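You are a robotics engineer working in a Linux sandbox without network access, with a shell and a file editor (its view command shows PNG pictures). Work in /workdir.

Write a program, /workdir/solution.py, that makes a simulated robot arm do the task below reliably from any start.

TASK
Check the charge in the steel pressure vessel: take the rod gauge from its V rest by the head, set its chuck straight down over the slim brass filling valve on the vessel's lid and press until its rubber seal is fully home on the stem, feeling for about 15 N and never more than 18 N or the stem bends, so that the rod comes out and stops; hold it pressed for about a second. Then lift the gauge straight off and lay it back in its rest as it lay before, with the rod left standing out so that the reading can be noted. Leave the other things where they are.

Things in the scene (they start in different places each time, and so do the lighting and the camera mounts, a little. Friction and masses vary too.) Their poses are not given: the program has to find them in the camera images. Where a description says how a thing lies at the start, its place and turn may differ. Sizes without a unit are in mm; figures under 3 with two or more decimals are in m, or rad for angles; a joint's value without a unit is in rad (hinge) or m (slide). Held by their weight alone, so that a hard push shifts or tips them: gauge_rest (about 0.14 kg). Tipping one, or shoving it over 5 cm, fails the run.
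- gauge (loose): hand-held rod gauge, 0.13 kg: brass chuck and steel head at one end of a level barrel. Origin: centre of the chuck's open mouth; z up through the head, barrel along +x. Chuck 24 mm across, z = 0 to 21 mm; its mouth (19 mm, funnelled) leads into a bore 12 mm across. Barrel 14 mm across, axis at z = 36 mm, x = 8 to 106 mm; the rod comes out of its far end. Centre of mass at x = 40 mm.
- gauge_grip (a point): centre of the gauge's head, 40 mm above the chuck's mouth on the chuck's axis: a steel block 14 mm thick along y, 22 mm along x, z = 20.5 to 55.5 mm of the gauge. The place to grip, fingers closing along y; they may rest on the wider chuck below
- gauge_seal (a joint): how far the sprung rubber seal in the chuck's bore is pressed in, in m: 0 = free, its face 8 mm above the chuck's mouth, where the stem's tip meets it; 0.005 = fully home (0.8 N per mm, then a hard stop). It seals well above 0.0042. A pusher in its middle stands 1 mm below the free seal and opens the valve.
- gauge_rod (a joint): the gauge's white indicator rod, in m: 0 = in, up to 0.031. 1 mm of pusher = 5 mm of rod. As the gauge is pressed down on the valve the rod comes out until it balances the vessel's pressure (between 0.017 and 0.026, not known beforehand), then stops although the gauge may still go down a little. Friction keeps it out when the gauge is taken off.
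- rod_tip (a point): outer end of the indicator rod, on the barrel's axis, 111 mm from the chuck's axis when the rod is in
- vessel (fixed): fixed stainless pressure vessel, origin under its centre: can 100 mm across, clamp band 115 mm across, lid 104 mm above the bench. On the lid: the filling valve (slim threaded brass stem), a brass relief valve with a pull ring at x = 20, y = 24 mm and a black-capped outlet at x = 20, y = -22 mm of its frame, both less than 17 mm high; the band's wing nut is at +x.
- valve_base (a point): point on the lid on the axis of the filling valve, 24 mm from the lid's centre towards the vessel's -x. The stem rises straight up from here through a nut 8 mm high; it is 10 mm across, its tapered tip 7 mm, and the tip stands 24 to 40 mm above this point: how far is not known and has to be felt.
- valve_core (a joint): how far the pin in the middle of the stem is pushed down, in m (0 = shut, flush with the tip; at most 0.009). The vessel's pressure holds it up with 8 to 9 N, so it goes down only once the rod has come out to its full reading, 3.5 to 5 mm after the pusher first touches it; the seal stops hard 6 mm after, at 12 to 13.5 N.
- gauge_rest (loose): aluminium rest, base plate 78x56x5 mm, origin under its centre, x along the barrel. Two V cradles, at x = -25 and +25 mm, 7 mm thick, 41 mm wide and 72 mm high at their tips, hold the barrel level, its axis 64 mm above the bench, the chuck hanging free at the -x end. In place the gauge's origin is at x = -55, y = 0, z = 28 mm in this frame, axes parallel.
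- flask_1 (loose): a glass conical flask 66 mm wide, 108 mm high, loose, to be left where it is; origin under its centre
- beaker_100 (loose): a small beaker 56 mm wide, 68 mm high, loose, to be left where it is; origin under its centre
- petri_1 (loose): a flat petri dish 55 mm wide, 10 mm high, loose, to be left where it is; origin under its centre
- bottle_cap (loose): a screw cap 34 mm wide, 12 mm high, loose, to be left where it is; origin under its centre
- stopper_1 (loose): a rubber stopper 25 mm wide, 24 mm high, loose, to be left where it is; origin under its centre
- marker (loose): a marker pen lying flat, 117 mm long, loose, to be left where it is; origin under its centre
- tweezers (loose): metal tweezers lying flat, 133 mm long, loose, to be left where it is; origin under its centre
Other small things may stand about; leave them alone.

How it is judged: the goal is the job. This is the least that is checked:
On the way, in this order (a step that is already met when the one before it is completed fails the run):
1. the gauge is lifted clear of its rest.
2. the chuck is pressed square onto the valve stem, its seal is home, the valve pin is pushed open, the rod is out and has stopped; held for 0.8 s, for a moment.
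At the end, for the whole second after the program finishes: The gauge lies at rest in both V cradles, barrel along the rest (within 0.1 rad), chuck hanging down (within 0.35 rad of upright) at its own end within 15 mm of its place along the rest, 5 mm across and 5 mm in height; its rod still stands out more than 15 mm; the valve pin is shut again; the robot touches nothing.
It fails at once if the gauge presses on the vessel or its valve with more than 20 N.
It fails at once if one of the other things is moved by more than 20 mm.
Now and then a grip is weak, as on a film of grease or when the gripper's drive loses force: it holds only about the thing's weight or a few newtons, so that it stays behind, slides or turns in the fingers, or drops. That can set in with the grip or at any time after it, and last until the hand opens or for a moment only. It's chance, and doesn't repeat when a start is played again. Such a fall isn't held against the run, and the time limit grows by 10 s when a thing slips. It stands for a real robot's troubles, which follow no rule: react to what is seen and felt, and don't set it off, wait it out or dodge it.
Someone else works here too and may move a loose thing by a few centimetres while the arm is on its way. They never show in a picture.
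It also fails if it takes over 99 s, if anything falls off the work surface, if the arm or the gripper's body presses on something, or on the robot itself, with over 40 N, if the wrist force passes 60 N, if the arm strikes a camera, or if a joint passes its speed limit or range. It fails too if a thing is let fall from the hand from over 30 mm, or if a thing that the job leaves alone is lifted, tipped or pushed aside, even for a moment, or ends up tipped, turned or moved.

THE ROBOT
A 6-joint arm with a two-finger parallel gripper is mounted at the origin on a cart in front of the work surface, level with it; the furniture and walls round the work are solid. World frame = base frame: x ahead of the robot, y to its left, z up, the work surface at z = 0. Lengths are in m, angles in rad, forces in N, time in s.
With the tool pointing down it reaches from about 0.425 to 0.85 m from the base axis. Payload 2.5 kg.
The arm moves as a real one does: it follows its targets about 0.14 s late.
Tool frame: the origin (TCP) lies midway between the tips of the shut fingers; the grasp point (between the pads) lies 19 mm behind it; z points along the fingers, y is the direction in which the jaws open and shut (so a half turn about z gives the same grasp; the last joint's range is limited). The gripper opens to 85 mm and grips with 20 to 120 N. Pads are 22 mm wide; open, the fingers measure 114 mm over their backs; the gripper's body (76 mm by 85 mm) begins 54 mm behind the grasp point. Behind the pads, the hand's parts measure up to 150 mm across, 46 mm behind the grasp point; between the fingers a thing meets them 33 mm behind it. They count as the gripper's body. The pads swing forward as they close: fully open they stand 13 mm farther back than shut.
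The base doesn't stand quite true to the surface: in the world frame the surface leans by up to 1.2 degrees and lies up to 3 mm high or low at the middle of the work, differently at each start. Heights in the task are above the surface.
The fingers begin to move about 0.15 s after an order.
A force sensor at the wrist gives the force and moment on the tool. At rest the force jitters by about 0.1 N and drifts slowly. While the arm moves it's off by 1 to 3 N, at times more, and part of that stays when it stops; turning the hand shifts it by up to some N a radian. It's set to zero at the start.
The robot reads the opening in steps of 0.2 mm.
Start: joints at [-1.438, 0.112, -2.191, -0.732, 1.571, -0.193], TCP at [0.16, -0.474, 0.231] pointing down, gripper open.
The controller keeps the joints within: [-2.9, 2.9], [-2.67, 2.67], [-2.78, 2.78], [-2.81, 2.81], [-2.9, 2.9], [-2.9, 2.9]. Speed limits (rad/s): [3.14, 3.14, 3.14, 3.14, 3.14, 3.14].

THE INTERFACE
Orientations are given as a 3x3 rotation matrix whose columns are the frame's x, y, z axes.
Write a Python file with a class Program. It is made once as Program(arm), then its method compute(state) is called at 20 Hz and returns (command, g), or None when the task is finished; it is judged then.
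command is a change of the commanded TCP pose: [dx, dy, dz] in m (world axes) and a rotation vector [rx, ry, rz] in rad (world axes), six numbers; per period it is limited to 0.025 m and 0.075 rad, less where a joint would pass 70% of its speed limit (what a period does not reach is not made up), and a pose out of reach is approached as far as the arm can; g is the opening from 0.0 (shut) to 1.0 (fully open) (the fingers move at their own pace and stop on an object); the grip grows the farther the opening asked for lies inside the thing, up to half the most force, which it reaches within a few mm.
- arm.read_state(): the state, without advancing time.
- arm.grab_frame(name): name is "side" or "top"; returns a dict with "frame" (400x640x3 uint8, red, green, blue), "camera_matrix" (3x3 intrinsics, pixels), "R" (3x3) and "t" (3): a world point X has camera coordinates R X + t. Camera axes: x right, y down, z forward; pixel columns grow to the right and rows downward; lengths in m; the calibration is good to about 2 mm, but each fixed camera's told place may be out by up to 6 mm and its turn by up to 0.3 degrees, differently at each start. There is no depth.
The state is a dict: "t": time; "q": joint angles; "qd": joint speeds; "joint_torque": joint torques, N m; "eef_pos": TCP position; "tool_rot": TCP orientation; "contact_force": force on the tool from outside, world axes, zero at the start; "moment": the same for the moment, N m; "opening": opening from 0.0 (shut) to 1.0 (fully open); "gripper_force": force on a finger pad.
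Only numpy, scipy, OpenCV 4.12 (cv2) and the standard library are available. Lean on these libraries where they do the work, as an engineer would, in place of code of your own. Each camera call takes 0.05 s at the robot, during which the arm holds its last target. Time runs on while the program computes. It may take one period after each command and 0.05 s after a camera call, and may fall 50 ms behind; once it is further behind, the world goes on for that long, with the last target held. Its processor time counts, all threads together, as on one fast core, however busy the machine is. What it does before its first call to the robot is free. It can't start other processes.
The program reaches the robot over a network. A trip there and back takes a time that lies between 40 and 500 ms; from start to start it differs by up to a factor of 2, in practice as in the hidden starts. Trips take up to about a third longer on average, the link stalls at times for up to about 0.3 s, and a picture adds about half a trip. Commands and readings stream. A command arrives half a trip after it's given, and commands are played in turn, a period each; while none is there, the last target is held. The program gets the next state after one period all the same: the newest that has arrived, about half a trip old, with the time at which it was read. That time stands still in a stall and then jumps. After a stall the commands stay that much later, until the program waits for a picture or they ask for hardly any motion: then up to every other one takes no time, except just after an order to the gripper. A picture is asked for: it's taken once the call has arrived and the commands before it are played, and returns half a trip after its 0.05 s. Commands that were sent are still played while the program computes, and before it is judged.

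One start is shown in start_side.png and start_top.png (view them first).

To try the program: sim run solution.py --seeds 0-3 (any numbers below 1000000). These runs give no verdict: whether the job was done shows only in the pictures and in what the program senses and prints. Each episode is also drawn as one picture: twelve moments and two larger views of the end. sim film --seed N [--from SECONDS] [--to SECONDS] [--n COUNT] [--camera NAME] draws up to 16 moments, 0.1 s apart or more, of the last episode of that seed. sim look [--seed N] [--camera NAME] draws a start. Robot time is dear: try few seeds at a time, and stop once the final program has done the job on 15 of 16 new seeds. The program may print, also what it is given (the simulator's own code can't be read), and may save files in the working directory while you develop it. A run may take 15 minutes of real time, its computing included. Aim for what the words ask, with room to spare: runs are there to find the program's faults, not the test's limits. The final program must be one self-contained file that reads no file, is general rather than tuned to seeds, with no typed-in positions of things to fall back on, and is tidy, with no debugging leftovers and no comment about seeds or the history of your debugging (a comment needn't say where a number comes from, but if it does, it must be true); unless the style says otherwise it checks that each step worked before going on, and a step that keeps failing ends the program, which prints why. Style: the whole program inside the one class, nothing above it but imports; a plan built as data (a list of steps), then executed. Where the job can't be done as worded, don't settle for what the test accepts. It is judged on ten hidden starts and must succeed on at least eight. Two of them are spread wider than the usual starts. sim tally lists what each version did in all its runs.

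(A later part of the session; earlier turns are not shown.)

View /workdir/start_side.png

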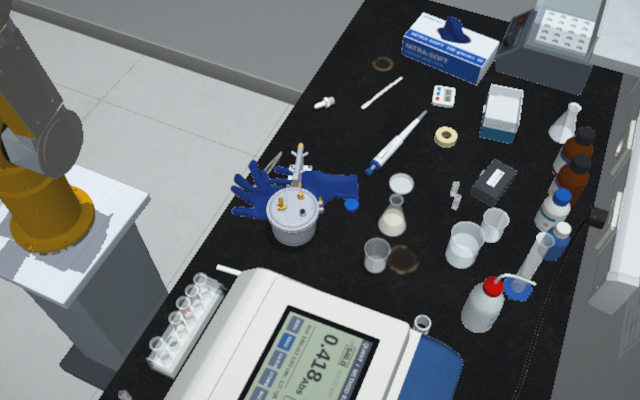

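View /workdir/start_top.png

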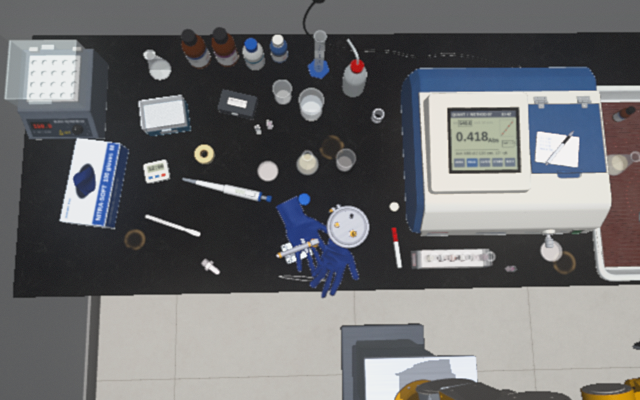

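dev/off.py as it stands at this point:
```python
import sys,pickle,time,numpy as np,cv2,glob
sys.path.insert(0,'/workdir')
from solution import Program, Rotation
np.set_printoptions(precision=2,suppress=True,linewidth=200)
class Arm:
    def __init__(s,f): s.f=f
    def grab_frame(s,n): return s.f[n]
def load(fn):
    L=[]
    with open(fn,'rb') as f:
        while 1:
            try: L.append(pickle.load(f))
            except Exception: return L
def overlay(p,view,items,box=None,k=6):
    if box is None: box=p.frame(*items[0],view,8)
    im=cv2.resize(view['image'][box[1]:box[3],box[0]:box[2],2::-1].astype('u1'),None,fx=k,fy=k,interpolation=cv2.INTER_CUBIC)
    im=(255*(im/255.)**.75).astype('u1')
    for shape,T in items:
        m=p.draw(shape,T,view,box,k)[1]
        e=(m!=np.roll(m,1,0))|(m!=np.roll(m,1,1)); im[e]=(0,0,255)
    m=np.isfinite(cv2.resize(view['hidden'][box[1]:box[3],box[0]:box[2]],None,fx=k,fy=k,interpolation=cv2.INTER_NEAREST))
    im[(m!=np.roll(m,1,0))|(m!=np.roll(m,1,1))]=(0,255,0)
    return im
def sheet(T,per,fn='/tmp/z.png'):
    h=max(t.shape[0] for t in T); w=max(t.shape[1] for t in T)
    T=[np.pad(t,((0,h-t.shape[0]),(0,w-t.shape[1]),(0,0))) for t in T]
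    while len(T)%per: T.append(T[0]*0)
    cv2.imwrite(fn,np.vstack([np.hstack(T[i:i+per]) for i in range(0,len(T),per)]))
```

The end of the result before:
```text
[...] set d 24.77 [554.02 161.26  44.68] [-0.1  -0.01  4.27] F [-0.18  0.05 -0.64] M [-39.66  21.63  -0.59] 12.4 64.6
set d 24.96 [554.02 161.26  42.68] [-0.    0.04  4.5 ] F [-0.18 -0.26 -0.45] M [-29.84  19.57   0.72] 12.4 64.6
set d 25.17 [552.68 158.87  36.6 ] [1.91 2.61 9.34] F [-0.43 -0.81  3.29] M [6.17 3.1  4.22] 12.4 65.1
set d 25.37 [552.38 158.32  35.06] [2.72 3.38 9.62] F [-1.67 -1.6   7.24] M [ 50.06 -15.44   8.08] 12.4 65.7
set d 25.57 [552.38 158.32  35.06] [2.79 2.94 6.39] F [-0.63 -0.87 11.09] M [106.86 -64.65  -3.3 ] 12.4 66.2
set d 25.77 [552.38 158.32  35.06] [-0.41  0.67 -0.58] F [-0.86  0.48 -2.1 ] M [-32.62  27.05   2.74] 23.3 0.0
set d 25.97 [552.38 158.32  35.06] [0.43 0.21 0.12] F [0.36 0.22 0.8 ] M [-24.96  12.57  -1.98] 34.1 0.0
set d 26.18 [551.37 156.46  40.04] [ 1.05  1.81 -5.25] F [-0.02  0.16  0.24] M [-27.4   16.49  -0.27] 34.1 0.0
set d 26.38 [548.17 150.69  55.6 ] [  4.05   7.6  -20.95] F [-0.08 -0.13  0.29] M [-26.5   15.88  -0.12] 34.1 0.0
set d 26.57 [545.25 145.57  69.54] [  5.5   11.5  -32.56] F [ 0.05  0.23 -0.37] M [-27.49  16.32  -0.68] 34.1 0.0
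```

```bash
cd /workdir/dev; python3 - <<'E'
from off import *
P=[x for x in load(glob.glob('runs/i_*.pkl')[0]) if x[0]=='pic' and x[1]=='inspect']
T=[np.vstack([cv2.resize(a[3]['frame'][110:230,260:420,::-1],None,fx=3,fy=3),cv2.resize(b[3]['frame'][170:300,290:450,::-1],None,fx=3,fy=3)]) for a,b in zip(P[::2],P[1::2])][:4]
cv2.imwrite('/tmp/z.png',np.hstack(T))
E
```

View /tmp/z.png

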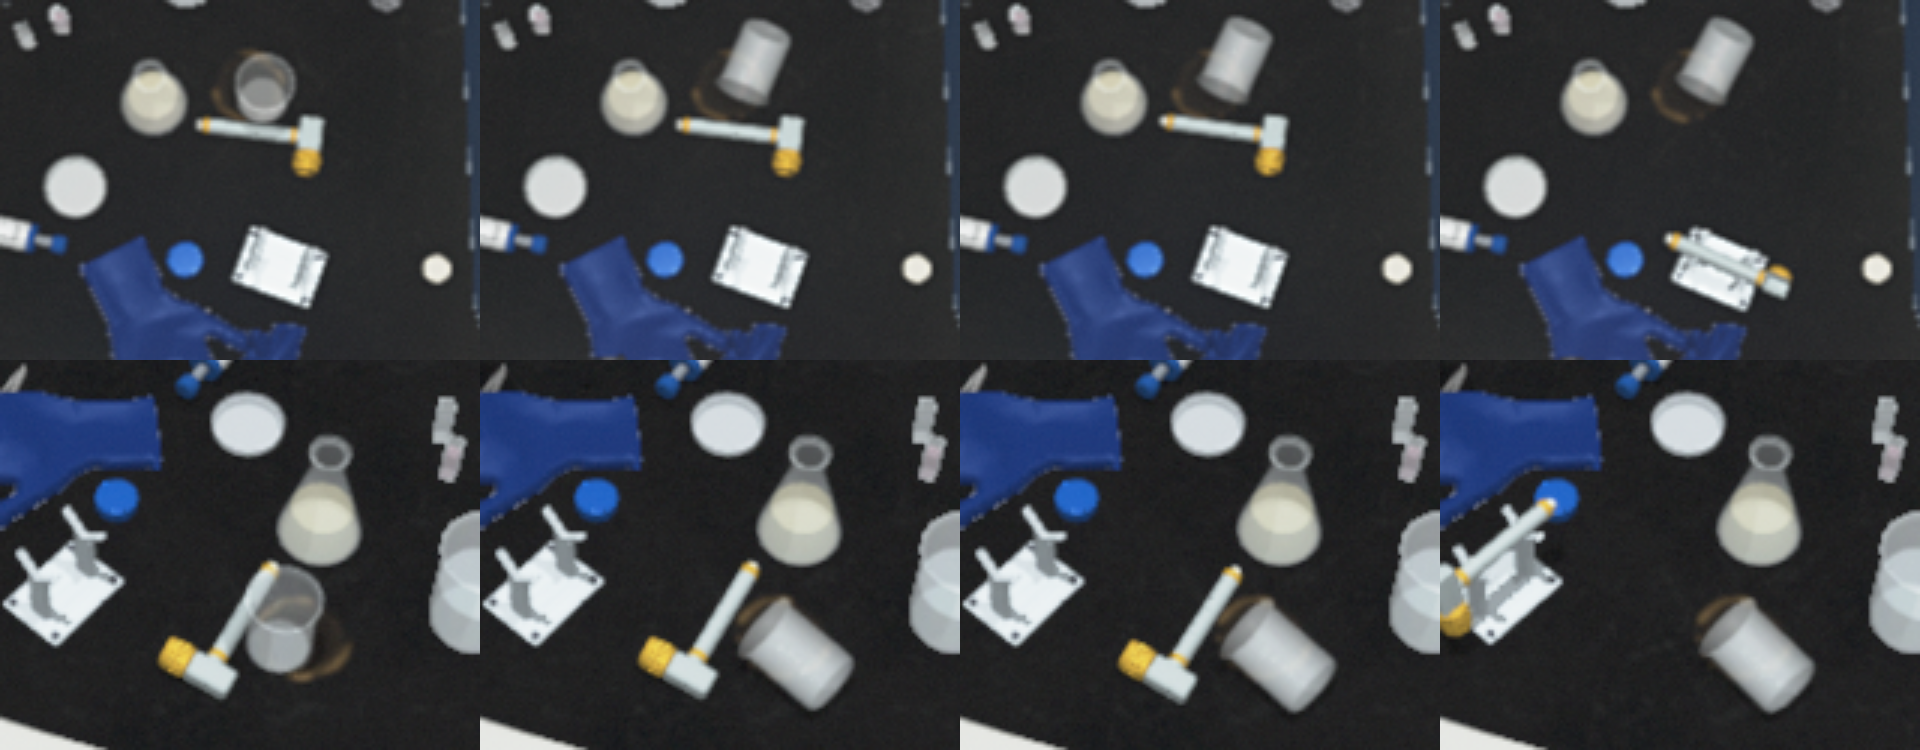

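```bash
cd /workdir && wc -l solution.py && sed -n 1,480p solution.py
```

```bash
cd /workdir && sed -n 481,1000p solution.py
```

```text
1083 solution.py
import cv2
import numpy as np
from scipy.ndimage import map_coordinates
from scipy.optimize import least_squares
from scipy.spatial.transform import Rotation


class Program:
    """Reads the vessel's pressure with the rod gauge and lays the gauge back in its rest.

    Poses are 4x4 matrices in m. Shapes and probe points are written in mm. Steps are
    generators that yield one command per period and raise Failed when a check fails.
    """

    class Failed(Exception):
        """A step did not work. `resume` names the step to go on with, if not the usual one."""

        def __init__(self, why, resume=None):
            super().__init__(why)
            self.resume = resume

    PERIOD = 0.05
    TRIES = 4                  # failures of one step that end the program
    TRANSIT_Z = 0.36           # TCP height over the instruments on the bench
    CLEAR_Z = 0.17             # lowest point of hand or gauge over the vessel and the glassware
    TIP_Z = 0.0235             # fingertips in the gauge's frame: just above the chuck
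    OPEN = 0.034 / 0.085       # clears head and chuck, and keeps the hand narrow
    NARROW = 0.023 / 0.085     # the same for the barrel
    MOST_TILT = 0.56           # of the hand, when it deals with a fallen or turned gauge
    PRESS_N = 15.0
    HOLD_S = 1.0
    STIFFNESS = (4500, 8000)   # N/m the arm shows against a hard stop: in all, and over the first bit
    DELAY = 0.4                # s from a command to the force reading it causes
    BRASS_LEVEL = 200.0        # weight of the 'is brass' channel beside red, green and blue
    BRASS, STEEL, WHITE, PLATE, CRADLE, BLACK, GROOVE = range(7)

    def __init__(self, arm):
        self.arm = arm
        self.state = None
        self.tool = None           # commanded TCP pose
        self.opening = 1.0
        self.in_hand = None        # pose of the gauge in the tool's frame while it is held
        self.gauge = self.rest = self.vessel = None
        self.stem = None           # height of the stem as seen
        self.sightings = []        # (view, 'gauge' or 'vessel', pixel), for the calibration
        self.corrections = {}      # camera name: error of its told pose
        self.first_views = None
        self.astray = False        # the gauge may be anywhere, not just in its rest
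        self.was_pressed = self.has_reading = False
        self.seat = self.pose((-0.055, 0, 0.028))
        self.axis = self.pose((0, 0, 0.036))       # the barrel's axis in the gauge's frame
        self.plan = [
            # name, action, next step, step after a failure
            ("survey", self.survey, "calibrate", "survey"),
            ("calibrate", self.calibrate, "grip", "calibrate"),
            ("grip", self.grip, "lift", "inspect"),
            ("lift", self.lift, "aim", "inspect"),
            ("aim", self.aim, "press", "lay back"),
            ("press", self.press, "read", "aim"),
            ("read", self.read, "lay back", "aim"),
            ("lay back", self.lay_back, "inspect", "lay back"),
            ("inspect", self.inspect, "done", "inspect"),
            ("set down", self.set_down, "inspect", "set down"),
            ("roll upright", self.roll_upright, "inspect", "inspect"),
        ]
        self.commands = self.execute()

    def compute(self, state):
        self.state = state
        if self.tool is None:
            self.tool = self.measured()
        try:
            if self.in_hand is not None and state["opening"] * 0.085 < 0.006:
                self.in_hand, self.astray = None, True
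                return self.commands.throw(self.Failed("the gauge left the hand", "inspect")), self.opening
            return next(self.commands), self.opening
        except StopIteration:
            return None

    def execute(self):
        """Run the plan. A step may return the name of another next step than its usual one."""
        steps = {name: step for name, *step in self.plan}
        failures = dict.fromkeys(steps, 0)
        name = self.plan[0][0]
        while name != "done":
            action, onward, fallback = steps[name]
            try:
                name = (yield from action()) or onward
            except self.Failed as failure:
                failures[name] += 1
                print(f"{self.state['t']:.1f} s, {name}: {failure}")
                if failures[name] >= self.TRIES:
                    print(f"Giving up: '{name}' failed {self.TRIES} times.")
                    return
                name = failure.resume or fallback
        print(f"{self.state['t']:.1f} s: the gauge is back in its rest with the rod out.")

    # ------------------------------------------------------------------ steps

    def survey(self):
        """Find vessel and gauge in each camera, with the arm still out of the way."""
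        yield self.step()
        self.first_views = top, side = self.look()
        self.sightings, found = [], {}
        for name, shape, probes, anchor, height in (
                ("vessel", self.vessel_shape(), self.vessel_probes(), (-24, 0, 112), 0.0),
                ("gauge", self.seated_shape(), self.gauge_probes(), (102.5, 0, 40), self.seat[2, 3])):
            spots = self.within_reach(self.on_plane(top, self.brass_spots(top), height + anchor[2] / 1000))
            turns = self.turns("z", np.arange(0, 2 * np.pi, 0.03))
            T, score = self.best(probes, self.anchored(turns, anchor, spots), [top])
            print("score", name, score)
            if score < 0.05:
                raise self.Failed(f"cannot see the {name}")
            for view in (side, top):
                seen, _ = self.best(probes, self.shifted(T, 0.018, 0.0015), [view])
                seen = self.fit(shape, seen, [view], (0.005, 0.005, 0, 0, 0, 0.05))
                if name == "gauge":        # it may lie a little off its place along the rest
                    seen = self.fit(self.gauge_shape(), seen, [view], (0.004, 0.0005, 0, 0, 0, 0.005))
                found[name] = seen
                self.sightings.append((view, name, self.project(view, self.at(seen, self.mark(name)))))
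        self.vessel, self.gauge = found["vessel"], found["gauge"]

    def calibrate(self):
        """Correct the cameras by the wrist, held over the gauge, and fix the things' places."""
        over = self.head_grasp()
        yield from self.move(self.at_height(self.tool, self.TRANSIT_Z))
        self.opening = self.OPEN
        yield from self.move(self.at_height(over, self.TRANSIT_Z), speed=0.45)
        yield from self.move(self.at_height(over, self.CLEAR_Z))
        yield from self.settle()
        top, side = self.look()
        # The wrist's cap as seen from above, and the lower edge of its grey ring from the side.
        rims = self.find_rim(top, 0.2785, 0.0318, whole=True) + self.find_rim(side, 0.1736, 0.0315, whole=False)
        if not rims:
            raise self.Failed("cannot see the wrist")
        self.adjust(rims)
        self.first_views = [self.corrected(view) for view in self.first_views]
        self.measure_stem(self.first_views[1])
        if self.find_rest(self.first_views, 0.0, self.gauge):
            self.seat[0, 3] = (np.linalg.inv(self.rest) @ self.gauge)[0, 3]
        print("seat", self.seat[0, 3])

    def grip(self):
        """Close the fingers on the head, after a last look that the gauge is still there."""
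        self.opening = self.OPEN
        grasp = self.head_grasp()
        yield from self.travel(self.backed(grasp, 0.05))
        yield from self.settle()
        views = self.look()
        seen = self.fit(self.gauge_shape(), self.gauge, views, (0.003, 0.003, 0, 0, 0, 0.02))
        print("grip gap", self.gap(seen, self.gauge))
        if self.gap(seen, self.gauge) > 0.004 or not self.confirmed(seen, views):
            raise self.Failed("the gauge is no longer where it was seen")
        yield from self.move(grasp, speed=0.05, limit=7.0)
        for _ in range(3):
            yield from self.settle()
            width = yield from self.jaws(0.0)
            if 0.011 < width < 0.016:
                self.in_hand = np.linalg.inv(self.measured()) @ self.gauge
                return
            yield from self.jaws(self.OPEN)
            if not 0.016 <= width < 0.027:
                break
            yield from self.move(self.backed(self.tool, 0.0025))     # they caught the chuck
        raise self.Failed(f"the fingers closed to {width * 1000:.0f} mm, not on the head")

    def lift(self):
        """Lift by less than the cradles are deep, and see that the gauge came along."""
        yield from self.move(self.raised(self.tool, 0.014), speed=0.04)
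        yield from self.settle()
        if self.slipped(self.look()) or self.weak():
            lifted = self.at(self.tool @ self.in_hand, (0, 0, 40))[2] - self.at(self.gauge, (0, 0, 40))[2]
            yield from self.feel_down(np.clip(lifted - 0.002, 0, 0.012), speed=0.005)
            yield from self.release()
            raise self.Failed("the grip did not hold")
        return "lay back" if self.has_reading else None

    def aim(self):
        """Hold the chuck just over the stem, and see how the gauge now sits in the hand."""
        yield from self.travel(self.holding(self.at_height(self.valve_pose(0.0), self.CLEAR_Z)))
        yield from self.settle()
        if self.slipped(self.look()) or self.weak():
            raise self.Failed("the grip did not hold")

    def press(self):
        """Feel down onto the stem, hold the seal home, and lift straight off."""
        start = self.holding(self.valve_pose(0.006))
        start[:3, 3] -= 0.0004 * self.outward(start)     # the first touch bends the arm outwards
        yield from self.move(start, speed=0.05, limit=6.0)
        yield from self.settle()
        zero = yield from self.mean_force()
        touch, sunk, firm = yield from self.bear_down(zero, None)
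        if sunk > 0.003 and not (firm and sunk > 0.0062):
            # Rubbing on the bore's wall can use up the force before the seal is home.
            yield from self.unload()
            yield from self.centre(touch - 0.003)
            _, sunk, firm = yield from self.bear_down(zero, touch)
        # A rod that is already out lets the chuck sink farther before anything is felt.
        self.has_reading = sunk > (0.003 if self.was_pressed else 0.006) and (firm or sunk > 0.0064)
        self.was_pressed = self.was_pressed or sunk > 0.002
        yield from self.unload()
        clear = start[2, 3] + 0.014
        while self.tool[2, 3] < (clear if touch is None else touch + 0.004):
            force = self.state["contact_force"] - zero
            yield self.comply(force, np.interp(np.linalg.norm(force[:2]), (1.5, 4), (0.009, 0.002)))
        yield from self.move(self.at_height(self.tool, clear), speed=0.05)
        if not self.has_reading:
            raise self.Failed(f"the seal did not come home (the chuck sank {sunk * 1000:.1f} mm)")

    def read(self):
        """See that the gauge came off the stem and that its rod stands out."""
        yield from self.settle()
        views = self.look()
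        slipped = self.slipped(views)
        self.has_reading = self.rod_out(self.tool @ self.in_hand, views)
        if slipped:
            raise self.Failed("the grip did not hold", "lay back")
        if not self.has_reading:
            raise self.Failed("the rod did not come out")

    def lay_back(self):
        """Look at rest and gauge once more, then lay the barrel in the cradles."""
        for _ in range(3):
            above = self.holding(self.at_height(self.on_show((self.rest @ self.seat)[:3, 3]), self.CLEAR_Z))
            if self.tilt(above) > self.MOST_TILT:
                return "set down"
            yield from self.travel(above)
            yield from self.settle()
            views = self.look()
            if self.slipped(views):
                continue
            if not self.find_rest(views, 0.0):
                yield from self.travel(self.lookout())
                yield from self.settle()
                if not self.find_rest(self.look(), 0.08):
                    raise self.Failed("cannot see the rest")
            yield from self.lower_into_rest(self.rest @ self.seat)
            return None
        return "set down"

    def inspect(self):
        """From out of the way, find rest and gauge, and choose what is still to be done."""
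        if self.in_hand is not None:
            return "lay back"
        self.opening = self.OPEN
        yield from self.travel(self.lookout())
        yield from self.settle()
        views = self.look()
        self.astray = True
        if not any(self.find_rest(views, reach, self.rest @ self.seat) for reach in (0.0, 0.08)):
            raise self.Failed("cannot see the rest")
        cradled = self.find_cradled(views)
        if not cradled:
            self.find_fallen(views)
        self.astray = False
        self.has_reading = self.has_reading and self.rod_out(self.gauge, views)
        slide = (np.linalg.inv(self.rest @ self.seat) @ self.gauge)[0, 3]
        roll = self.roll(self.gauge)
        print("inspect", cradled, slide * 1000, roll, self.gauge[:3, 3] * 1000, self.gauge[:3, 0], self.has_reading)
        if abs(roll) > self.MOST_TILT:
            return "roll upright"
        if not (self.has_reading and cradled and abs(slide) < 0.009 and abs(roll) < 0.22):
            return "grip"
        return None

    def set_down(self):
        """A gauge that has swung down in the fingers: stand its end on a free spot and lay it over."""
        hand = self.level_hand(self.tool)
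        ahead = hand[:3, 0] * np.sign(self.in_hand[0, 0] + self.in_hand[0, 2])
        across, droop = np.cross((0, 0, 1), ahead), np.arcsin(np.clip(self.in_hand[2, 0], 0, 1))
        spot, end = self.free_spot(ahead) + 0.06 * ahead, (131 if self.was_pressed else 111, 0, 36)

        def over_spot(tool, height):
            return self.pose(spot + (0, 0, height) - self.at(tool @ self.in_hand, end)) @ tool

        yield from self.travel(over_spot(self.pose(turn=-min(droop, 0.4) * across) @ hand, 0.06))
        yield from self.settle()
        self.slipped(self.look())
        yield from self.move(over_spot(self.tool, 0.025), speed=0.1)
        zero = self.state["contact_force"]
        yield from self.feel_down(0.05, speed=0.01)
        lever = self.at(self.tool @ self.in_hand, (0, 0, 40)) - self.at(self.tool @ self.in_hand, end)
        while self.tool[2, 3] > spot[2] + 0.025 and np.linalg.norm(self.state["contact_force"] - zero) < 6:
            swing = np.cross(-0.015 * across, lever)
            lever += swing
            yield self.step(swing)
        self.astray = True
        yield from self.release()

    def roll_upright(self):
        """Take a gauge that lies on its side by the barrel, and lay it in the rest turned as far
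        upright as the hand can tilt. It may take more than one such turn."""
        roll, cradled = self.roll(self.gauge), self.gap(self.gauge @ self.axis, self.rest @ self.seat @ self.axis) < 0.02
        cradles = () if cradled else [(self.at(self.rest, (x, y, 72)), 0.006) for x in (-25, 25) for y in (-15, 0, 15)]

        def rolled(T, angle):
            return T @ self.axis @ self.pose(turn=(angle, 0, 0)) @ np.linalg.inv(self.axis)

        def hand(upright, tilt):
            return rolled(upright, tilt) @ self.pose((0.055, 0, 0.028), (np.pi, 0, 0))

        tilts = np.sign(roll) * np.linspace(self.MOST_TILT, -self.MOST_TILT, 15)
        upright, seated = rolled(self.gauge, -roll), self.rest @ self.seat
        takes = [a for a in (tilts if cradled else sorted(tilts, key=abs)) if self.has_room(hand(upright, a), cradles)]
        leaves = [b for b in tilts[::-1] if self.has_room(hand(seated, b), ())]
        if not takes or not leaves:
            raise self.Failed("no room for the hand at the fallen gauge")
        turn = np.clip(takes[0] - leaves[0], -abs(roll), abs(roll))
        grasp = self.upright_hand(hand(upright, takes[0]))
        print("roll", roll, takes[0], leaves[0], turn)
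        self.opening = self.NARROW
        yield from self.travel(self.backed(grasp, 0.04))
        if cradled:
            yield from self.move(grasp, speed=0.07, limit=7.0)
        else:
            margin = 0.003 + 0.012 * abs(takes[0])        # a tilted hand's lower finger meets the bench early
            yield from self.move(self.raised(grasp, margin), speed=0.07, limit=7.0)
            if (yield from self.feel_down(margin + 0.002, speed=0.004)):
                yield from self.move(self.raised(self.measured(), 0.001))
        yield from self.settle()
        if not 0.008 < (yield from self.jaws(0.0)) < 0.017:
            yield from self.release(self.NARROW)
            raise self.Failed("the fingers missed the barrel")
        held = np.linalg.inv(self.measured()) @ self.gauge
        self.in_hand = self.pose((0, -self.at(held, (55, 0, 36))[1], 0)) @ held
        yield from self.move(self.raised(self.tool, 0.006), speed=0.04)
        yield from self.lower_into_rest(rolled(seated, roll - turn), above=0.006 if cradled else 0.03)

    # ------------------------------------------------------------------ parts of steps

    def upright_hand(self, T):
        """Of a TCP pose and its half turn, the one farther from the last joint's ends."""
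        backwards = T[:2, 0] @ T[:2, 3] < -0.6 * np.hypot(*T[:2, 3])
        return T @ self.pose(turn=(0, 0, np.pi)) if backwards else T

    def head_grasp(self):
        return self.upright_hand(self.gauge @ self.pose((0, 0, self.TIP_Z), (np.pi, 0, 0)))

    def holding(self, gauge):
        """The TCP pose that puts the held gauge at this pose."""
        return gauge @ np.linalg.inv(self.in_hand)

    def on_show(self, place):
        """An upright pose of the gauge here, turned so that the side camera sees its barrel."""
        side = self.first_views[1]
        sight = place + side["R"].T @ side["t"]
        return self.pose(place, (0, 0, np.arctan2(sight[1], sight[0]) - 0.8))

    def valve_pose(self, above):
        """The gauge with its mouth this far above the stem's tip."""
        return self.on_show(self.at(self.vessel, (-24, 0, 104)) + (0, 0, self.stem + above))

    def lookout(self):
        """A TCP pose from which the arm hides neither the rest nor, if need be, the vessel."""
        things = (self.rest, self.vessel) if self.astray else (self.rest,)
        angle = max(np.arctan2(T[1, 3], T[0, 3]) for T in things) + (0.45 if self.astray else 0.33)
        T = self.pose(turn=(0, 0, angle)) @ self.pose((0.54, 0, self.CLEAR_Z + 0.03), (0, 0, 1.0))
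        T = T @ self.pose(turn=(np.pi, 0, 0))
        return T if self.tool[:3, 0] @ T[:3, 0] > -0.7 else T @ self.pose(turn=(0, 0, np.pi))

    def level_hand(self, T):
        """The TCP pose turned to point straight down."""
        return self.pose(T[:3, 3], (0, 0, np.arctan2(T[0, 1], -T[1, 1]))) @ self.pose(turn=(np.pi, 0, 0))

    def has_room(self, tool, posts):
        """Whether the wrist is within reach, and hand and forearm clear the vessel and other posts."""
        balls = [((0, side * y, z), radius) for side in (-1, 1)
                 for y, z, radius in ((15, -8, 9), (18, -30, 10), (27, -55, 15), (46, -90, 18))]
        balls = [(self.at(tool, point), radius / 1000) for point, radius in balls + [((0, 0, -115), 44)]]
        wrist = self.at(tool, (0, 0, -232))
        forearm = np.cross(np.cross((0, 0, 1), self.outward(tool)), tool[:3, 2])
        balls += [(wrist + length * forearm, 0.055) for length in (0.0, 0.1, 0.2)]
        posts = [*posts, (self.at(self.vessel, (0, 0, 106)), 0.06), (self.at(self.vessel, (-24, 0, 144)), 0.008)]
        return np.hypot(*wrist[:2]) > 0.4 and all(
            np.hypot(max(0, np.hypot(*(centre - top)[:2]) - width), max(0, centre[2] - top[2])) > radius
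            for centre, radius in balls for top, width in posts)

    def free_spot(self, ahead):
        """A place on the bench with the most room for the gauge pointing `ahead` and the hand behind it."""
        top = self.first_views[0]
        green = top["image"][..., 1]
        free = cv2.distanceTransform((green < np.percentile(green, 10) + 50).astype("u1"), cv2.DIST_L2, 5)
        spots = self.shifted(self.rest, 0.3, 0.01)[:, :3, 3]
        spots = spots[abs(np.hypot(*spots[:, :2].T) - 0.62) < 0.12]
        strip = spots + np.multiply.outer((0.06, 0, -0.06, -0.12), ahead)[:, None]
        room = self.sample(free, self.project(top, strip)) * (strip @ top["R"][2] + top["t"][2]) / top["K"][0, 0]
        from_rest = np.linalg.norm(strip - self.rest[:3, 3], axis=2)
        return spots[np.argmax(np.minimum(room, from_rest - 0.05).min(axis=0).clip(max=0.07) - 0.03 * from_rest[1])]

    def bear_down(self, zero, touch):
        """Press until the force is reached, and hold it. The descent never reverses unless it
        must, since the joints' friction makes the force jump when it does.

        Returns the TCP height at the first touch, how far the chuck sank from there, and whether
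        it ended on a hard stop.
        """
        began, top = self.state["t"], self.tool[2, 3]
        sent, felt, held = [], [], None
        while held is None or self.state["t"] - held < self.HOLD_S:
            now, z, force = self.state["t"], self.state["eef_pos"][2], self.state["contact_force"] - zero
            if z < top - 0.028 or now - began > 22:
                return touch, 0.0, False
            if touch is None and force[2] > 1.5:
                touch = z
            sent.append((now, self.tool[2, 3]))
            felt.append((force[2], z))
            deep = touch is not None and touch - z > 0.0064
            if force[2] < self.PRESS_N - 1.5:
                held = None
            elif held is None and force[2] > self.PRESS_N + (-0.2 if deep else 0.5):
                held = now
            if force[2] > self.PRESS_N + 2:
                yield self.step((0, 0, 0.002 * self.PERIOD))
            elif held is not None:
                yield self.step()
            else:
                # Travel ordered but not yet felt counts as if it met a hard stop, and a sideways
                # force holds the descent back until the chuck has given way to it.
                unfelt = next(height for t, height in sent if t >= now - self.DELAY) - self.tool[2, 3]
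                aim = self.PRESS_N + 1 - 2.5 * max(0, np.linalg.norm(force[:2]) - 2.5)
                stiffness = np.interp(force[2], (10, 12), self.STIFFNESS)
                fastest = 0.004 if touch is None and self.tool[2, 3] > top - 0.007 else 0.002
                room = max((aim - force[2]) / stiffness, 0.00025 if force[2] < aim else 0) - unfelt
                speed = np.clip(room / 0.15, 0, fastest)
                yield self.comply(force, -speed, -0.3 * speed * (force[2] > 5.5))
        final, z = np.mean(felt[-10:], axis=0)
        last_newton = [height for push, height in felt if push < min(final, self.PRESS_N + 0.3) - 0.9][-1] - z
        print("press", touch - top, touch - z, last_newton, final, max(felt)[0], force)
        return touch, touch - z, last_newton < 0.0003

    def unload(self):
        """Undo the arm's bend while rising, or the chuck would drag on the stem."""
        goal = self.tool.copy()
        goal[:3, 3] = self.state["eef_pos"] + (0, 0, 0.0025) + 0.0003 * self.outward(goal)
        yield from self.move(goal, speed=0.011, limit=np.inf)

    def centre(self, height):
        """With the stem lightly in the bore, circle once and move to where there was most room."""
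        yield from self.move(self.at_height(self.tool, height), speed=0.006)
        middle, places = self.tool[:3, 3].copy(), []
        for angle in np.arange(0, 3 * np.pi, np.pi / 16):
            radius = 0.0013 * min(1, angle / 1.2)
            yield self.step(middle + radius * np.array([np.cos(angle), np.sin(angle), 0]) - self.tool[:3, 3])
            places.append(self.state["eef_pos"][:2])
        goal = self.tool.copy()
        goal[:2, 3] = np.mean(places[-32:], axis=0)
        print("centre", (goal[:3, 3] - middle) * 1000, np.ptp(places[-32:], axis=0) * 1000)
        yield from self.move(goal, speed=0.005)

    def lower_into_rest(self, gauge, above=0.03):
        """Bring the held gauge to this pose in the rest, the last bit by feel, and let go."""
        seated = self.holding(gauge)
        yield from self.travel(self.raised(seated, above))
        yield from self.move(self.raised(seated, 0.004), speed=0.06, limit=6.0)
        if not (yield from self.feel_down(0.014, speed=0.0035)):
            yield from self.move(self.raised(self.tool, 0.04), speed=0.1)
            raise self.Failed("the cradles were not felt", "lay back")
        print("felt", (self.state["eef_pos"] - seated[:3, 3]) * 1000)
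        yield from self.release()

    def feel_down(self, depth, speed):
        """Go down slowly, at most this far. Returns whether something was touched."""
        yield from self.settle()
        zero, floor = (yield from self.mean_force()), self.tool[2, 3] - depth
        for _ in range(round((depth / speed + self.DELAY) / self.PERIOD)):
            if (self.state["contact_force"] - zero)[2] > 1.0:
                return True
            yield self.step((0, 0, max(-speed * self.PERIOD, floor - self.tool[2, 3])))
        return False

    def release(self, opening=OPEN):
        self.in_hand = None
        yield from self.jaws(opening)
        yield from self.move(self.backed(self.tool, 0.04), speed=0.1)

    # ------------------------------------------------------------------ finding things

    def weak(self):
        return self.state["gripper_force"] < 20
```

```text
    def slipped(self, views):
        """Measure anew how the gauge sits in the hand; True if that has changed much."""
        tool = self.measured()
        before = tool @ self.in_hand
        seen = self.fit(self.gauge_shape(), before, views, (0.003, 0.002, 0.002, 0, 0.04, 0))
        pitch = before[:3, 2] @ seen[:3, 0]
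        print("hold", (np.linalg.inv(before) @ seen)[:3, 3] * 1000, pitch.round(3))
        if self.gap(seen, before) < 0.0035 and abs(pitch) < 0.06 and self.confirmed(seen, views):
            self.in_hand[:3, 3] = (np.linalg.inv(tool) @ seen)[:3, 3]
            return False
        # The flat pads leave it free only to slide along them and to turn about their normal.
        slides = [(x, 0, z) for x in np.arange(-0.012, 0.0121, 0.002) for z in np.arange(0.016, 0.045, 0.002)]
        swings = self.anchored(self.turns("y", np.arange(-0.4, 1.8, 0.04)), (0, 0, 40), np.array(slides))
        square = tool @ self.pose((0, 0, self.TIP_Z), (np.pi, 0, 0))
        if square[:3, 1] @ before[:3, 1] < 0:
            square = square @ self.pose(turn=(0, 0, np.pi))
        near, far = (self.fit(self.gauge_shape(), T, views, (0.004, 0.002, 0.004, 0, 0.15, 0))
                     for T in (seen, self.best(self.gauge_probes(), square @ swings, views)[0]))
        near_likeness, far_likeness = (self.likeness(self.gauge_shape(), T, views) for T in (near, far))
        seen = near if near_likeness > far_likeness - 0.015 and self.confirmed(near, views) else far
        print("slip", (np.linalg.inv(square) @ seen @ self.axis)[:3, 3] * 1000 - (0, 0, 36), square[:3, 2] @ seen[:3, 0], near_likeness, far_likeness)
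        self.in_hand = np.linalg.inv(tool) @ seen
        return True

    def rolls(self, step):
        """Poses all the way round the barrel's axis, in the gauge's frame."""
        return self.axis @ self.turns("x", np.arange(0, 2 * np.pi, step)) @ np.linalg.inv(self.axis)

    def find_cradled(self, views):
        """Whether the barrel lies in both cradles, however rolled; if so, fix the gauge's pose."""
        slides = self.poses([(x, y, 0) for x in np.arange(-0.014, 0.022, 0.002) for y in (-0.002, 0, 0.002)])
        poses = (self.rest @ self.seat @ slides[:, None] @ self.rolls(0.1)).reshape(-1, 4, 4)
        T, score = self.best(self.gauge_probes(), poses, views)
        T = self.fit(self.gauge_shape(), T, views, (0.003, 0.0015, 0.001, 0.15, 0.01, 0.02))
        print("cradled", score, self.roll(T))
        if score < 0.15 or not self.confirmed(T, views):
            return False
        if abs(self.roll(T)) < 0.12:       # less than the pictures can tell
            T = T @ self.axis @ self.pose(turn=(-self.roll(T), 0, 0)) @ np.linalg.inv(self.axis)
        self.gauge = T
        return True

    def find_fallen(self, views):
        """Find the gauge in any pose, starting from the brass collar at its barrel's end."""
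        top, side = views
        tops, sides = self.brass_spots(top), self.brass_spots(side)
        spots = list(self.on_plane(top, tops, self.rest[2, 3] + 0.008))
        for pixel in tops if len(sides) else ():
            line = self.on_plane(top, [pixel], np.arange(0.0, 0.2, 0.002)[:, None])
            misses = np.linalg.norm(self.project(side, line)[:, None] - sides, axis=2)
            spots += list(line[misses.argmin(axis=0)[misses.min(axis=0) < 2.5]])
        views = [self.covered(view, self.placed(self.vessel_shape(self.stem), self.vessel)) for view in views]
        headings = (self.turns("z", np.arange(0, 2 * np.pi, 0.04))[:, None]
                    @ self.turns("y", np.arange(-0.96, 0.97, 0.08))).reshape(-1, 4, 4)
        barrels = []
        for spot in self.within_reach(np.reshape(spots, (-1, 3))):
            poses = self.anchored(headings, (102.5, 0, 36), spot[None])
            barrels.append(self.best(self.barrel_probes(), poses[self.at(poses, (0, 0, 36))[:, 2] > self.rest[2, 3]], views))
        guesses = [self.best(self.gauge_probes(), T @ self.rolls(0.1), views)
                   for T, score in sorted(barrels, key=lambda found: -found[1])[:4] if score > 0]
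        fits = [self.fit(self.gauge_shape(), T, views, (0.008, 0.008, 0.008, 0.3, 0.15, 0.1))
                for T, _ in sorted(guesses, key=lambda found: -found[1])[:2]]
        for T in sorted(fits, key=lambda T: -self.likeness(self.gauge_shape(), T, views)):
            print("fallen", T[:3, 3] * 1000, self.likeness(self.gauge_shape(), T, views), [g[1] for g in guesses])
            if self.confirmed(T, views):
                self.gauge = T
                return
        raise self.Failed("cannot see the gauge")

    def find_rest(self, views, reach, gauge=None):
        """Find the rest within `reach` of its last place; `gauge` is a pose of what may cover it."""
        cover = self.placed(self.vessel_shape(), self.vessel)
        if gauge is not None:
            cover += self.placed(self.gauge_shape(), gauge)
        views = [self.covered(view, cover) for view in views]
        guesses = [self.rest]
        if reach:
            guesses += [self.best(self.rest_probes(), self.shifted(self.rest @ turn, reach, 0.0025), views)[0]
                        for turn in self.turns("z", np.arange(-0.48, 0.49, 0.12))]
        guesses.sort(key=lambda T: -self.likeness(self.rest_shape(), T, views))
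        T = self.fit(self.rest_shape(), guesses[0], views, (0.003, 0.003, 0, 0, 0, 0.05))
        likeness = self.likeness(self.rest_shape(), T, views)
        print("rest", (np.linalg.inv(self.rest) @ T)[:3, 3] * 1000, likeness)
        if likeness < 0.3 or self.gap(T, self.rest) > reach + 0.006:
            return False
        self.rest = T
        return True

    def rod_out(self, T, views):
        """False if a camera sees bare background where a rod at its least reading would be."""
        points = np.array([self.at(T, (x, y, 36 + z)) for x in (118, 123) for y in (-2, 0, 2) for z in (-2, 0, 2)])
        shown = [self.sample(view["metal"], self.project(view, points)).max()
                 for view in views if self.in_sight(view, points).all()]
        print("rod", shown)
        return min(shown, default=1.0) > 0.3

    # ------------------------------------------------------------------ motion

    def measured(self):
        T = np.eye(4)
        T[:3, :3], T[:3, 3] = self.state["tool_rot"], self.state["eef_pos"]
        return T

    def step(self, shift=(0, 0, 0), turn=(0, 0, 0)):
        """One period's command; keeps the commanded pose up to date."""
        self.tool = self.tool.copy()
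        self.tool[:3, 3] += shift
        self.tool[:3, :3] = Rotation.from_rotvec(turn).as_matrix() @ self.tool[:3, :3]
        return np.r_[shift, turn]

    def wait(self, seconds):
        for _ in range(round(seconds / self.PERIOD)):
            yield self.step()

    def settle(self):
        """Wait until the arm has caught up, and take its pose as the commanded one."""
        yield from self.wait(0.3)
        recent = {}
        for _ in range(50):
            recent[self.state["t"]] = self.state["eef_pos"]
            last = np.array(list(recent.values())[-4:])
            if len(last) == 4 and np.ptp(last, axis=0).max() < 0.0003 \
                    and self.gap(self.measured(), self.tool) < 0.012:
                break
            yield self.step()
        self.tool = self.measured()

    def move(self, goal, speed=0.3, limit=15.0):
        """Go smoothly to a pose, on an arc about the base; back off if the force changes by `limit`."""
        def polar(T):
            """Bearing, and the place and turn relative to it; the turn is from mid-range of the last joint."""
            bearing = np.arctan2(T[1, 3], T[0, 3])
            T = self.pose(turn=(0, 0, -bearing)) @ T @ down
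            return np.r_[bearing, T[:3, 3], Rotation.from_matrix(T[:3, :3]).as_rotvec()]

        down = self.pose(turn=(np.pi, 0, 0))
        start = polar(self.tool)
        change = polar(goal) - start
        length = np.linalg.norm(change[:4] * (start[1], 1, 1, 1))
        angle = max(np.linalg.norm(change[4:]), np.linalg.norm(change[4:] + (0, 0, change[0])))
        seconds = max(1.5 * length / speed, 1.5 * angle / 1.3, 2.2 * np.sqrt(length), np.sqrt(angle), self.PERIOD)
        count = int(np.ceil(seconds / self.PERIOD))
        zero = self.state["contact_force"]
        for u in np.arange(1, count + 1) / count:
            if np.linalg.norm(self.state["contact_force"] - zero) > limit:
                yield from self.move(self.raised(self.measured(), 0.01), limit=np.inf)
                yield from self.settle()
                raise self.Failed("met something on the way")
            now = start + change * u * u * (3 - 2 * u)
            T = self.pose(turn=(0, 0, now[0])) @ self.pose(now[1:4], now[4:]) @ down
            yield self.step(T[:3, 3] - self.tool[:3, 3],
                            Rotation.from_matrix(T[:3, :3] @ self.tool[:3, :3].T).as_rotvec())

    def travel(self, goal):
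        """Go to a pose by way of a height that clears everything near the work."""
        if np.linalg.norm(goal[:2, 3] - self.tool[:2, 3]) > 0.012 or goal[:3, 0] @ self.tool[:3, 0] < np.cos(0.15):
            start, end = (self.raised(T, max(0, self.CLEAR_Z - self.lowest(T))) for T in (self.tool, goal))
            yield from self.move(start)
            yield from self.move(end)
        yield from self.move(goal)

    def lowest(self, tool):
        """Height of the lowest point of the fingers and what they hold."""
        if self.in_hand is None:
            return tool[2, 3]
        return min(tool[2, 3], *(self.at(tool @ self.in_hand, point)[2] for point in ((0, 0, 0), (130, 0, 29))))

    def comply(self, force, climb, reach=0.0):
        """A command that climbs and reaches out at these speeds, and gives way to a sideways force."""
        sideways = np.linalg.norm(force[:2])
        drift = force[:2] / (sideways + 1e-9) * np.clip(0.00035 * (sideways - 0.4), 0, 0.002)
        return self.step((np.r_[drift, climb] + reach * self.outward(self.tool)) * self.PERIOD)

    def jaws(self, opening):
        """Order an opening and return the width at which the fingers stop."""
        self.opening = opening
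        before, widths = self.state["opening"], {}
        for _ in range(40):
            yield self.step()
            widths[self.state["t"]] = self.state["opening"]
            last = list(widths.values())[-4:]
            if len(last) == 4 and np.ptp(last) < 0.004 and abs(last[-1] - before) > 0.02:
                break
        return self.state["opening"] * 0.085

    def mean_force(self):
        readings = []
        for _ in range(6):
            yield self.step()
            readings.append(self.state["contact_force"])
        return np.mean(readings, axis=0)

    # ------------------------------------------------------------------ poses

    @staticmethod
    def poses(place=(0, 0, 0), turn=(0, 0, 0)):
        place, turn = np.broadcast_arrays(np.atleast_2d(place), np.atleast_2d(turn))
        T = np.tile(np.eye(4), (len(place), 1, 1))
        T[:, :3, :3], T[:, :3, 3] = Rotation.from_rotvec(turn.astype(float)).as_matrix(), place
        return T

    def pose(self, place=(0, 0, 0), turn=(0, 0, 0)):
        return self.poses(place, turn)[0]

    @staticmethod
    def at(T, point_mm):
        return T[..., :3, :3] @ np.divide(point_mm, 1000) + T[..., :3, 3]

    @staticmethod
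    def gap(A, B):
        return np.linalg.norm(A[:3, 3] - B[:3, 3])

    @staticmethod
    def tilt(tool):
        return np.arccos(np.clip(-tool[2, 2], -1, 1))

    @staticmethod
    def roll(gauge):
        """How far the gauge is turned from upright about its barrel."""
        return np.arctan2(gauge[2, 1], gauge[2, 2])

    @staticmethod
    def outward(T):
        return np.r_[T[:2, 3] / np.hypot(*T[:2, 3]), 0]

    def raised(self, T, dz):
        return self.pose((0, 0, dz)) @ T

    def at_height(self, T, z):
        return self.raised(T, z - T[2, 3])

    def backed(self, tool, distance):
        return tool @ self.pose((0, 0, -distance))

    def turns(self, axis, angles):
        return self.poses(turn=np.outer(angles, np.eye(3)["xyz".index(axis)]))

    @staticmethod
    def within_reach(points):
        return points[(abs(np.hypot(*points[:, :2].T) - 0.62) < 0.3) & (points[:, 0] > 0)]

    def shifted(self, T, reach, pitch):
        """Copies of a pose on a level grid around it."""
        ticks = np.arange(-reach, reach + pitch / 2, pitch)
        return self.poses([(x, y, 0) for x in ticks for y in ticks]) @ T

    def anchored(self, turns, anchor, spots):
        """Every one of the turns, placed with its anchor point on every one of the spots."""
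        T = np.tile(turns, (len(spots), 1, 1, 1))
        T[..., :3, 3] = spots[:, None] - self.at(turns, anchor)
        return T.reshape(-1, 4, 4)

    # ------------------------------------------------------------------ shapes

    def solid(self, kind, material, centre, size, turn=(0, 0, 0)):
        """A box, or a cylinder along its own z, as the map from the one that spans -1 to 1."""
        T = self.pose(np.divide(centre, 1000), turn)
        T[:3, :3] *= np.divide(size, 2000)
        return kind, material, T

    def post(self, material, x, y, z0, z1, across):
        return self.solid("round", material, (x, y, (z0 + z1) / 2), (across, across, z1 - z0))

    @staticmethod
    def placed(shape, T):
        return [(kind, material, T @ P) for kind, material, P in shape]

    def gauge_shape(self):
        def tube(material, x0, x1, across):
            return self.solid("round", material, ((x0 + x1) / 2, 0, 36), (across, across, x1 - x0),
                              (0, np.pi / 2, 0))

        return [self.post(self.BRASS, 0, 0, 2, 21, 24), tube(self.BRASS, 13, 18, 15.2),
                tube(self.BRASS, 99.5, 105.5, 15.2), tube(self.STEEL, 8, 100, 14),
                self.solid("box", self.STEEL, (0, 0, 38), (22, 14, 35)),
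                tube(self.WHITE, 105, 111, 10)]

    def rest_shape(self):
        shape = [self.solid("box", self.PLATE, (0, 0, 2.5), (78, 56, 5))]
        for x in (-25, 25):
            shape.append(self.solid("box", self.CRADLE, (x, 0, 30), (7, 16, 50)))
            for side in (-1, 1):
                shape.append(self.solid("box", self.CRADLE, (x, 9 * side, 60.6), (7, 29, 3.5),
                                        (side * np.pi / 4, 0, 0)))
        return shape

    def seated_shape(self):
        """The gauge with its rest under it, in the gauge's frame."""
        return self.gauge_shape() + self.placed(self.rest_shape(), np.linalg.inv(self.seat))

    def vessel_shape(self, stem=0.028):
        tip = 104 + stem * 1000
        return [self.post(self.CRADLE, 0, 0, 65, 95, 100), self.post(self.STEEL, 0, 0, 90, 100.3, 115),
                self.post(self.GROOVE, 0, 0, 100, 100.6, 101.5), self.post(self.STEEL, 0, 0, 100, 104, 91.5),
                self.post(self.BRASS, -24, 0, 104, 112, 18), self.post(self.BRASS, -24, 0, 112, tip - 2, 10),
                self.post(self.BRASS, -24, 0, tip - 2, tip, 7), self.post(self.BRASS, 20, 24, 104, 118, 13),
                self.post(self.BLACK, 20, -22, 105, 117.5, 11)]

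    def arm_shape(self):
        """Generous outlines of hand and forearm in the world, for what they hide."""
        half = self.state["opening"] * 42.5
        hand = [self.solid("box", 0, (0, side * (half + 7), -23), (23, 14, 46)) for side in (-1, 1)]
        hand += [self.solid("box", 0, (0, 0, -58), (38, 2 * half + 70, 36)),
                 self.solid("box", 0, (0, 0, -95), (40, 136, 50)),
                 self.post(0, 0, 0, -174, -70, 86), self.post(0, 0, 0, -283, -174, 78)]
        tool = self.measured()
        wrist = self.pose(self.at(tool, (0, 0, -232)), (0, 0, self.state["q"][0]))
        forearm = [self.solid("round", 0, (-170, 0, 0), (90, 90, 340), (0, np.pi / 2, 0))]
        return self.placed(hand, tool) + self.placed(forearm, wrist)

    @staticmethod
    def mark(name):
        """The point of a thing that its outline in a picture fixes best."""
        return {"gauge": (45, 0, 36), "vessel": (0, 0, 102)}[name]

    @staticmethod
    def barrel_probes():
        """Groups of points, each with the kind of colour expected there."""
        return [("brass", [(102.5, 0, 36)]), ("brass", [(15.5, 0, 36)]),
                ("metal", [(x, 0, 36) for x in (-3, 30, 42, 54, 66, 78, 90)])]

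    @staticmethod
    def gauge_probes():
        return [("brass", [(102.5, 0, 37)]),
                ("brass", [(15.5, 0, 38), (0, 0, 8), (-9, 0, 10), (0, 10, 12), (0, -10, 12)]),
                ("metal", [(x, 0, 37) for x in range(28, 95, 8)]),
                ("metal", [(x, 0, z) for x in (-5, 5) for z in (44, 52)]),
                ("other", [(x, y, 36) for x in (100, 108) for y in (-17, 17)])]

    @staticmethod
    def rest_probes():
        arms = [("metal", [(x, side * y, 52 + y) for y in (11, 16)]) for x in (-25, 25) for side in (-1, 1)]
        return arms + [("plate", [(x, y, 5) for x in (-33, 0, 33) for y in (-22, 22)]),
                       ("other", [(x, y, 0) for x in (-30, 0, 30) for y in (-36, 36)]),
                       ("other", [(x, y, 0) for x in (-47, 47) for y in (-22, 22)])]

    @staticmethod
    def vessel_probes():
        ring = [(np.cos(a), np.sin(a)) for a in np.arange(0, 2 * np.pi, np.pi / 8)]
        return [("brass", [(-24 + 4 * c, 4 * s, 112) for c, s in ring[::4]]),
                ("brass", [(20, 24, 110)]), ("other", [(20, -22, 115)]),
                ("metal", [(53 * c, 53 * s, 100) for c, s in ring]),
                ("other", [(64 * c, 64 * s, 100) for c, s in ring])]

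    # ------------------------------------------------------------------ cameras

    def look(self):
        """Take both pictures; the arm is to be at rest."""
        frames = {name: self.arm.grab_frame(name) for name in ("top", "side")}
        return [self.view(name, frame) for name, frame in frames.items()]

    def view(self, name, frame):
        image = frame["frame"].astype("f4")
        red, green, blue = cv2.split(image)
        low = image.min(axis=2)
        brass = np.clip((0.9 * red - blue - 10) / 50, 0, 1) * (green > 0.55 * red)
        metal = np.clip((low - np.percentile(low[::4, ::4], 10) - 30) / 60, 0, 1) * (1 - brass)
        glove = cv2.dilate((blue > red + 35).astype("u1"), np.ones((3, 3))) > 0
        view = dict(name=name, image=np.dstack([image, self.BRASS_LEVEL * brass]), tool=self.measured(), K=np.array(frame["camera_matrix"]),
                    told=(np.array(frame["R"]), np.array(frame["t"])), hidden=np.full(low.shape, np.inf, "f4"),
                    brass=brass, metal=metal, other=1 - np.maximum(brass, metal), glove=glove,
                    plate=np.maximum(metal, glove))
        return self.covered(self.corrected(view), self.arm_shape())

    def covered(self, view, shape):
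        """The view with a shape added to `hidden`, the depth beyond which nothing shows."""
        depth, _, _ = self.draw(shape, np.eye(4), view, (0, 0, *view["hidden"].shape[::-1]), 1)
        return dict(view, hidden=np.minimum(view["hidden"], depth))

    def in_sight(self, view, points):
        pixels = self.project(view, points)
        hidden = map_coordinates(view["hidden"], [pixels[..., 1], pixels[..., 0]], order=0)
        return points @ view["R"][2] + view["t"][2] < hidden

    def corrected(self, view, error=None):
        """The view with its camera shifted and turned by an error, by default the one found."""
        if error is None:
            error = self.corrections.get(view["name"], np.zeros(6))
        turn = Rotation.from_rotvec(error[3:]).as_matrix()
        R, t = view["told"]
        return dict(view, R=turn @ R, t=turn @ t + error[:3])

    @staticmethod
    def project(view, points):
        x = (points @ view["R"].T + view["t"]) @ view["K"].T
        return x[..., :2] / x[..., 2:]

    @staticmethod
    def rays(view, pixels):
        """The camera's place, and the directions of the pixels at unit depth."""
        return -view["R"].T @ view["t"], np.c_[pixels, np.ones(len(pixels))] @ np.linalg.inv(view["K"]).T @ view["R"]

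    def on_plane(self, view, pixels, z):
        eye, rays = self.rays(view, pixels)
        return eye + rays * (z - eye[2]) / rays[:, 2:]

    @staticmethod
    def sample(picture, pixels):
        return map_coordinates(picture, [pixels[..., 1], pixels[..., 0]], order=1, mode="nearest")

    @staticmethod
    def brass_spots(view):
        """Centres of the small brass-coloured patches."""
        _, _, stats, centres = cv2.connectedComponentsWithStats((view["brass"] > 0.4).astype("u1"))
        return centres[(stats[:, cv2.CC_STAT_AREA] >= 2) & (stats[:, cv2.CC_STAT_AREA] < 250)]

    def find_rim(self, view, behind, radius, whole):
        """Sight a bright round edge this far behind the TCP: [(view, its centre, pixel)], or []."""
        T = view["tool"]
        centre = T[:3, 3] - behind * T[:3, 2]
        angles = np.arange(0, 2 * np.pi, 0.07)
        outward = np.c_[np.cos(angles), np.sin(angles)] @ T[:3, :2].T
        if not whole:
            facing = outward @ (-view["R"].T @ view["t"] - centre)
            outward = outward[facing > 0.25 * facing.max()]
        rim, middle = self.project(view, centre + radius * outward), self.project(view, centre)
        along = self.project(view, centre + radius * outward + 1e-4 * np.cross(T[:3, 2], outward)) - rim
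        normal = along[:, ::-1] * (1, -1) / np.linalg.norm(along, axis=1, keepdims=True)
        normal *= 0.7 * np.sign(np.sum((rim - middle) * normal, axis=1, keepdims=True))
        shift, blue = np.zeros(2), view["image"][..., 2]
        for pitch, count in ((0.5, 18), (0.08, 8)):
            shifts = shift + pitch * np.mgrid[-count:count + 1, -count:count + 1].reshape(2, -1).T
            edge = rim + shifts[:, None]
            contrast = np.maximum(self.sample(blue, edge - normal) - self.sample(blue, edge + normal), 0)
            score = np.sqrt(contrast + 10).mean(axis=1)
            shift = shifts[score.argmax()]
        return [(view, centre, middle + shift)] if score.max() > 5 else []

    def adjust(self, rims):
        """Solve for both cameras' errors and the things' places from all sightings."""
        start = {name: self.at(getattr(self, name), self.mark(name)) for name in ("gauge", "vessel")}
        apart = np.linalg.norm(start["gauge"] - start["vessel"])

        def unpack(x):
            return dict(top=x[:6], side=x[6:12], gauge=x[12:15], vessel=x[15:])

        def residuals(x):
            e = unpack(x)
            seen = rims + [(view, start[name] + e[name], pixel) for view, name, pixel in self.sightings]
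            errors = [(self.project(self.corrected(view, e[view["name"]]), point) - pixel) / 0.3
                      for view, point, pixel in seen]
            bench = ((e["gauge"][2] + e["vessel"][2]) / 2 / 0.0025,
                     (e["gauge"][2] - e["vessel"][2]) / (0.01 * apart))
            return np.concatenate(errors + [x[:12] / 0.0025, bench])

        solution = least_squares(residuals, np.zeros(18), x_scale=0.001, loss="huber", f_scale=2.5)
        errors = unpack(solution.x)
        print("adjust", solution.x * 1000, solution.cost)
        self.corrections = {name: errors[name] for name in ("top", "side")}
        self.gauge = self.pose(errors["gauge"]) @ self.gauge
        self.vessel = self.pose(errors["vessel"]) @ self.vessel
        self.rest = self.gauge @ np.linalg.inv(self.seat)

    def measure_stem(self, side):
        """The stem's height as far as it can be seen; it only shortens the slow approach."""
        heights = np.arange(0.02, 0.044, 0.001)
        box = self.frame(self.vessel_shape(heights[-1])[4:7], self.vessel, side, 3)
        misfit = []
        for height in heights:
            _, material, _ = self.draw(self.vessel_shape(height)[4:7], self.vessel, side, box, 3)
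            cover = self.soften((material >= 0).astype("f4"), box, 0)
            misfit.append(np.sum((np.minimum(1.3 * cover, 1) - side["brass"][box[1]:box[3], box[0]:box[2]]) ** 2))
        self.stem = heights[np.argmin(misfit)]
        print("stem", self.stem)

    # ------------------------------------------------------------------ matching shapes to pictures

    def best(self, probes, poses, views):
        """The pose whose probe points best meet the colours expected, and its score."""
        if not len(poses):
            return None, 0.0
        score = np.ones(len(poses))
        for colour, points in probes:
            world = np.stack([self.at(poses, point) for point in points])
            sight = np.array([self.in_sight(view, world) for view in views])
            values = np.array([self.sample(view[colour], self.project(view, world)) for view in views])
            score *= (np.sum(values * sight, axis=(0, 1)) + 0.1) / (np.sum(sight, axis=(0, 1)) + 0.25)
        return poses[score.argmax()], score.max()

    def frame(self, shape, T, view, margin):
        """The pixel box around a shape, kept inside the picture."""
        corners = np.array([(x, y, z, 1) for x in (-1, 1) for y in (-1, 1) for z in (-1, 1)]).T
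        pixels = self.project(view, np.hstack([T @ P @ corners for _, _, P in shape])[:3].T)
        size = np.array(view["image"].shape[1::-1])
        low = np.clip(np.floor(pixels.min(axis=0)) - margin, 0, size - 2)
        return np.r_[low, np.clip(np.ceil(pixels.max(axis=0)) + margin + 1, low + 2, size)].astype(int)

    def draw(self, shape, T, view, box, fine):
        """Ray-cast a shape in a pixel box, fine x fine rays a pixel: depth, material, normal."""
        x0, y0, x1, y1 = box
        height, width = (y1 - y0) * fine, (x1 - x0) * fine
        depth, material = np.full((height, width), np.inf, "f4"), np.full((height, width), -1, "i1")
        normal = np.zeros((height, width, 3), "f4")
        u = x0 - 0.5 + (np.arange(width, dtype="f4") + 0.5) / fine
        v = y0 - 0.5 + (np.arange(height, dtype="f4") + 0.5) / fine
        eye, unproject = -view["R"].T @ view["t"], view["R"].T @ np.linalg.inv(view["K"])
        for kind, made_of, P in shape:
            a, b, c, d = np.clip((self.frame([(kind, made_of, P)], T, view, 0) - (x0, y0, x0, y0)) * fine,
                                 0, (width, height, width, height))
            if a >= c or b >= d:
                continue
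            inverse = np.linalg.inv(T @ P)[:3]
            origin, M = inverse @ np.r_[eye, 1], (inverse[:, :3] @ unproject)[:, :, None, None]
            ray = M[:, 0] * u[a:c] + M[:, 1] * v[b:d, None] + M[:, 2] + 1e-12
            middle, half = -origin[:, None, None] / ray, 1 / abs(ray)
            if kind == "round":
                square = ray[0] ** 2 + ray[1] ** 2
                middle[:2] = -(origin[0] * ray[0] + origin[1] * ray[1]) / square
                root = middle[0] ** 2 - (origin[0] ** 2 + origin[1] ** 2 - 1) / square
                half[:2] = np.sign(root) * np.sqrt(abs(root))
            entry = middle - half
            t = entry.max(axis=0)
            hit = (t < (middle + half).min(axis=0)) & (t < depth[b:d, a:c])
            if made_of == self.PLATE:      # gloves lying on the bench may cover it
                hit &= ~view["glove"][np.ix_(np.rint(v[b:d]).astype(int), np.rint(u[a:c]).astype(int))]
            n = ((origin[:, None] + ray[:, hit] * t[hit]) * (entry[:, hit] == t[hit])).T @ inverse[:, :3]
            depth[b:d, a:c][hit], material[b:d, a:c][hit] = t[hit], made_of
            normal[b:d, a:c][hit] = n / np.linalg.norm(n, axis=1, keepdims=True)
        return depth, material, normal
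```

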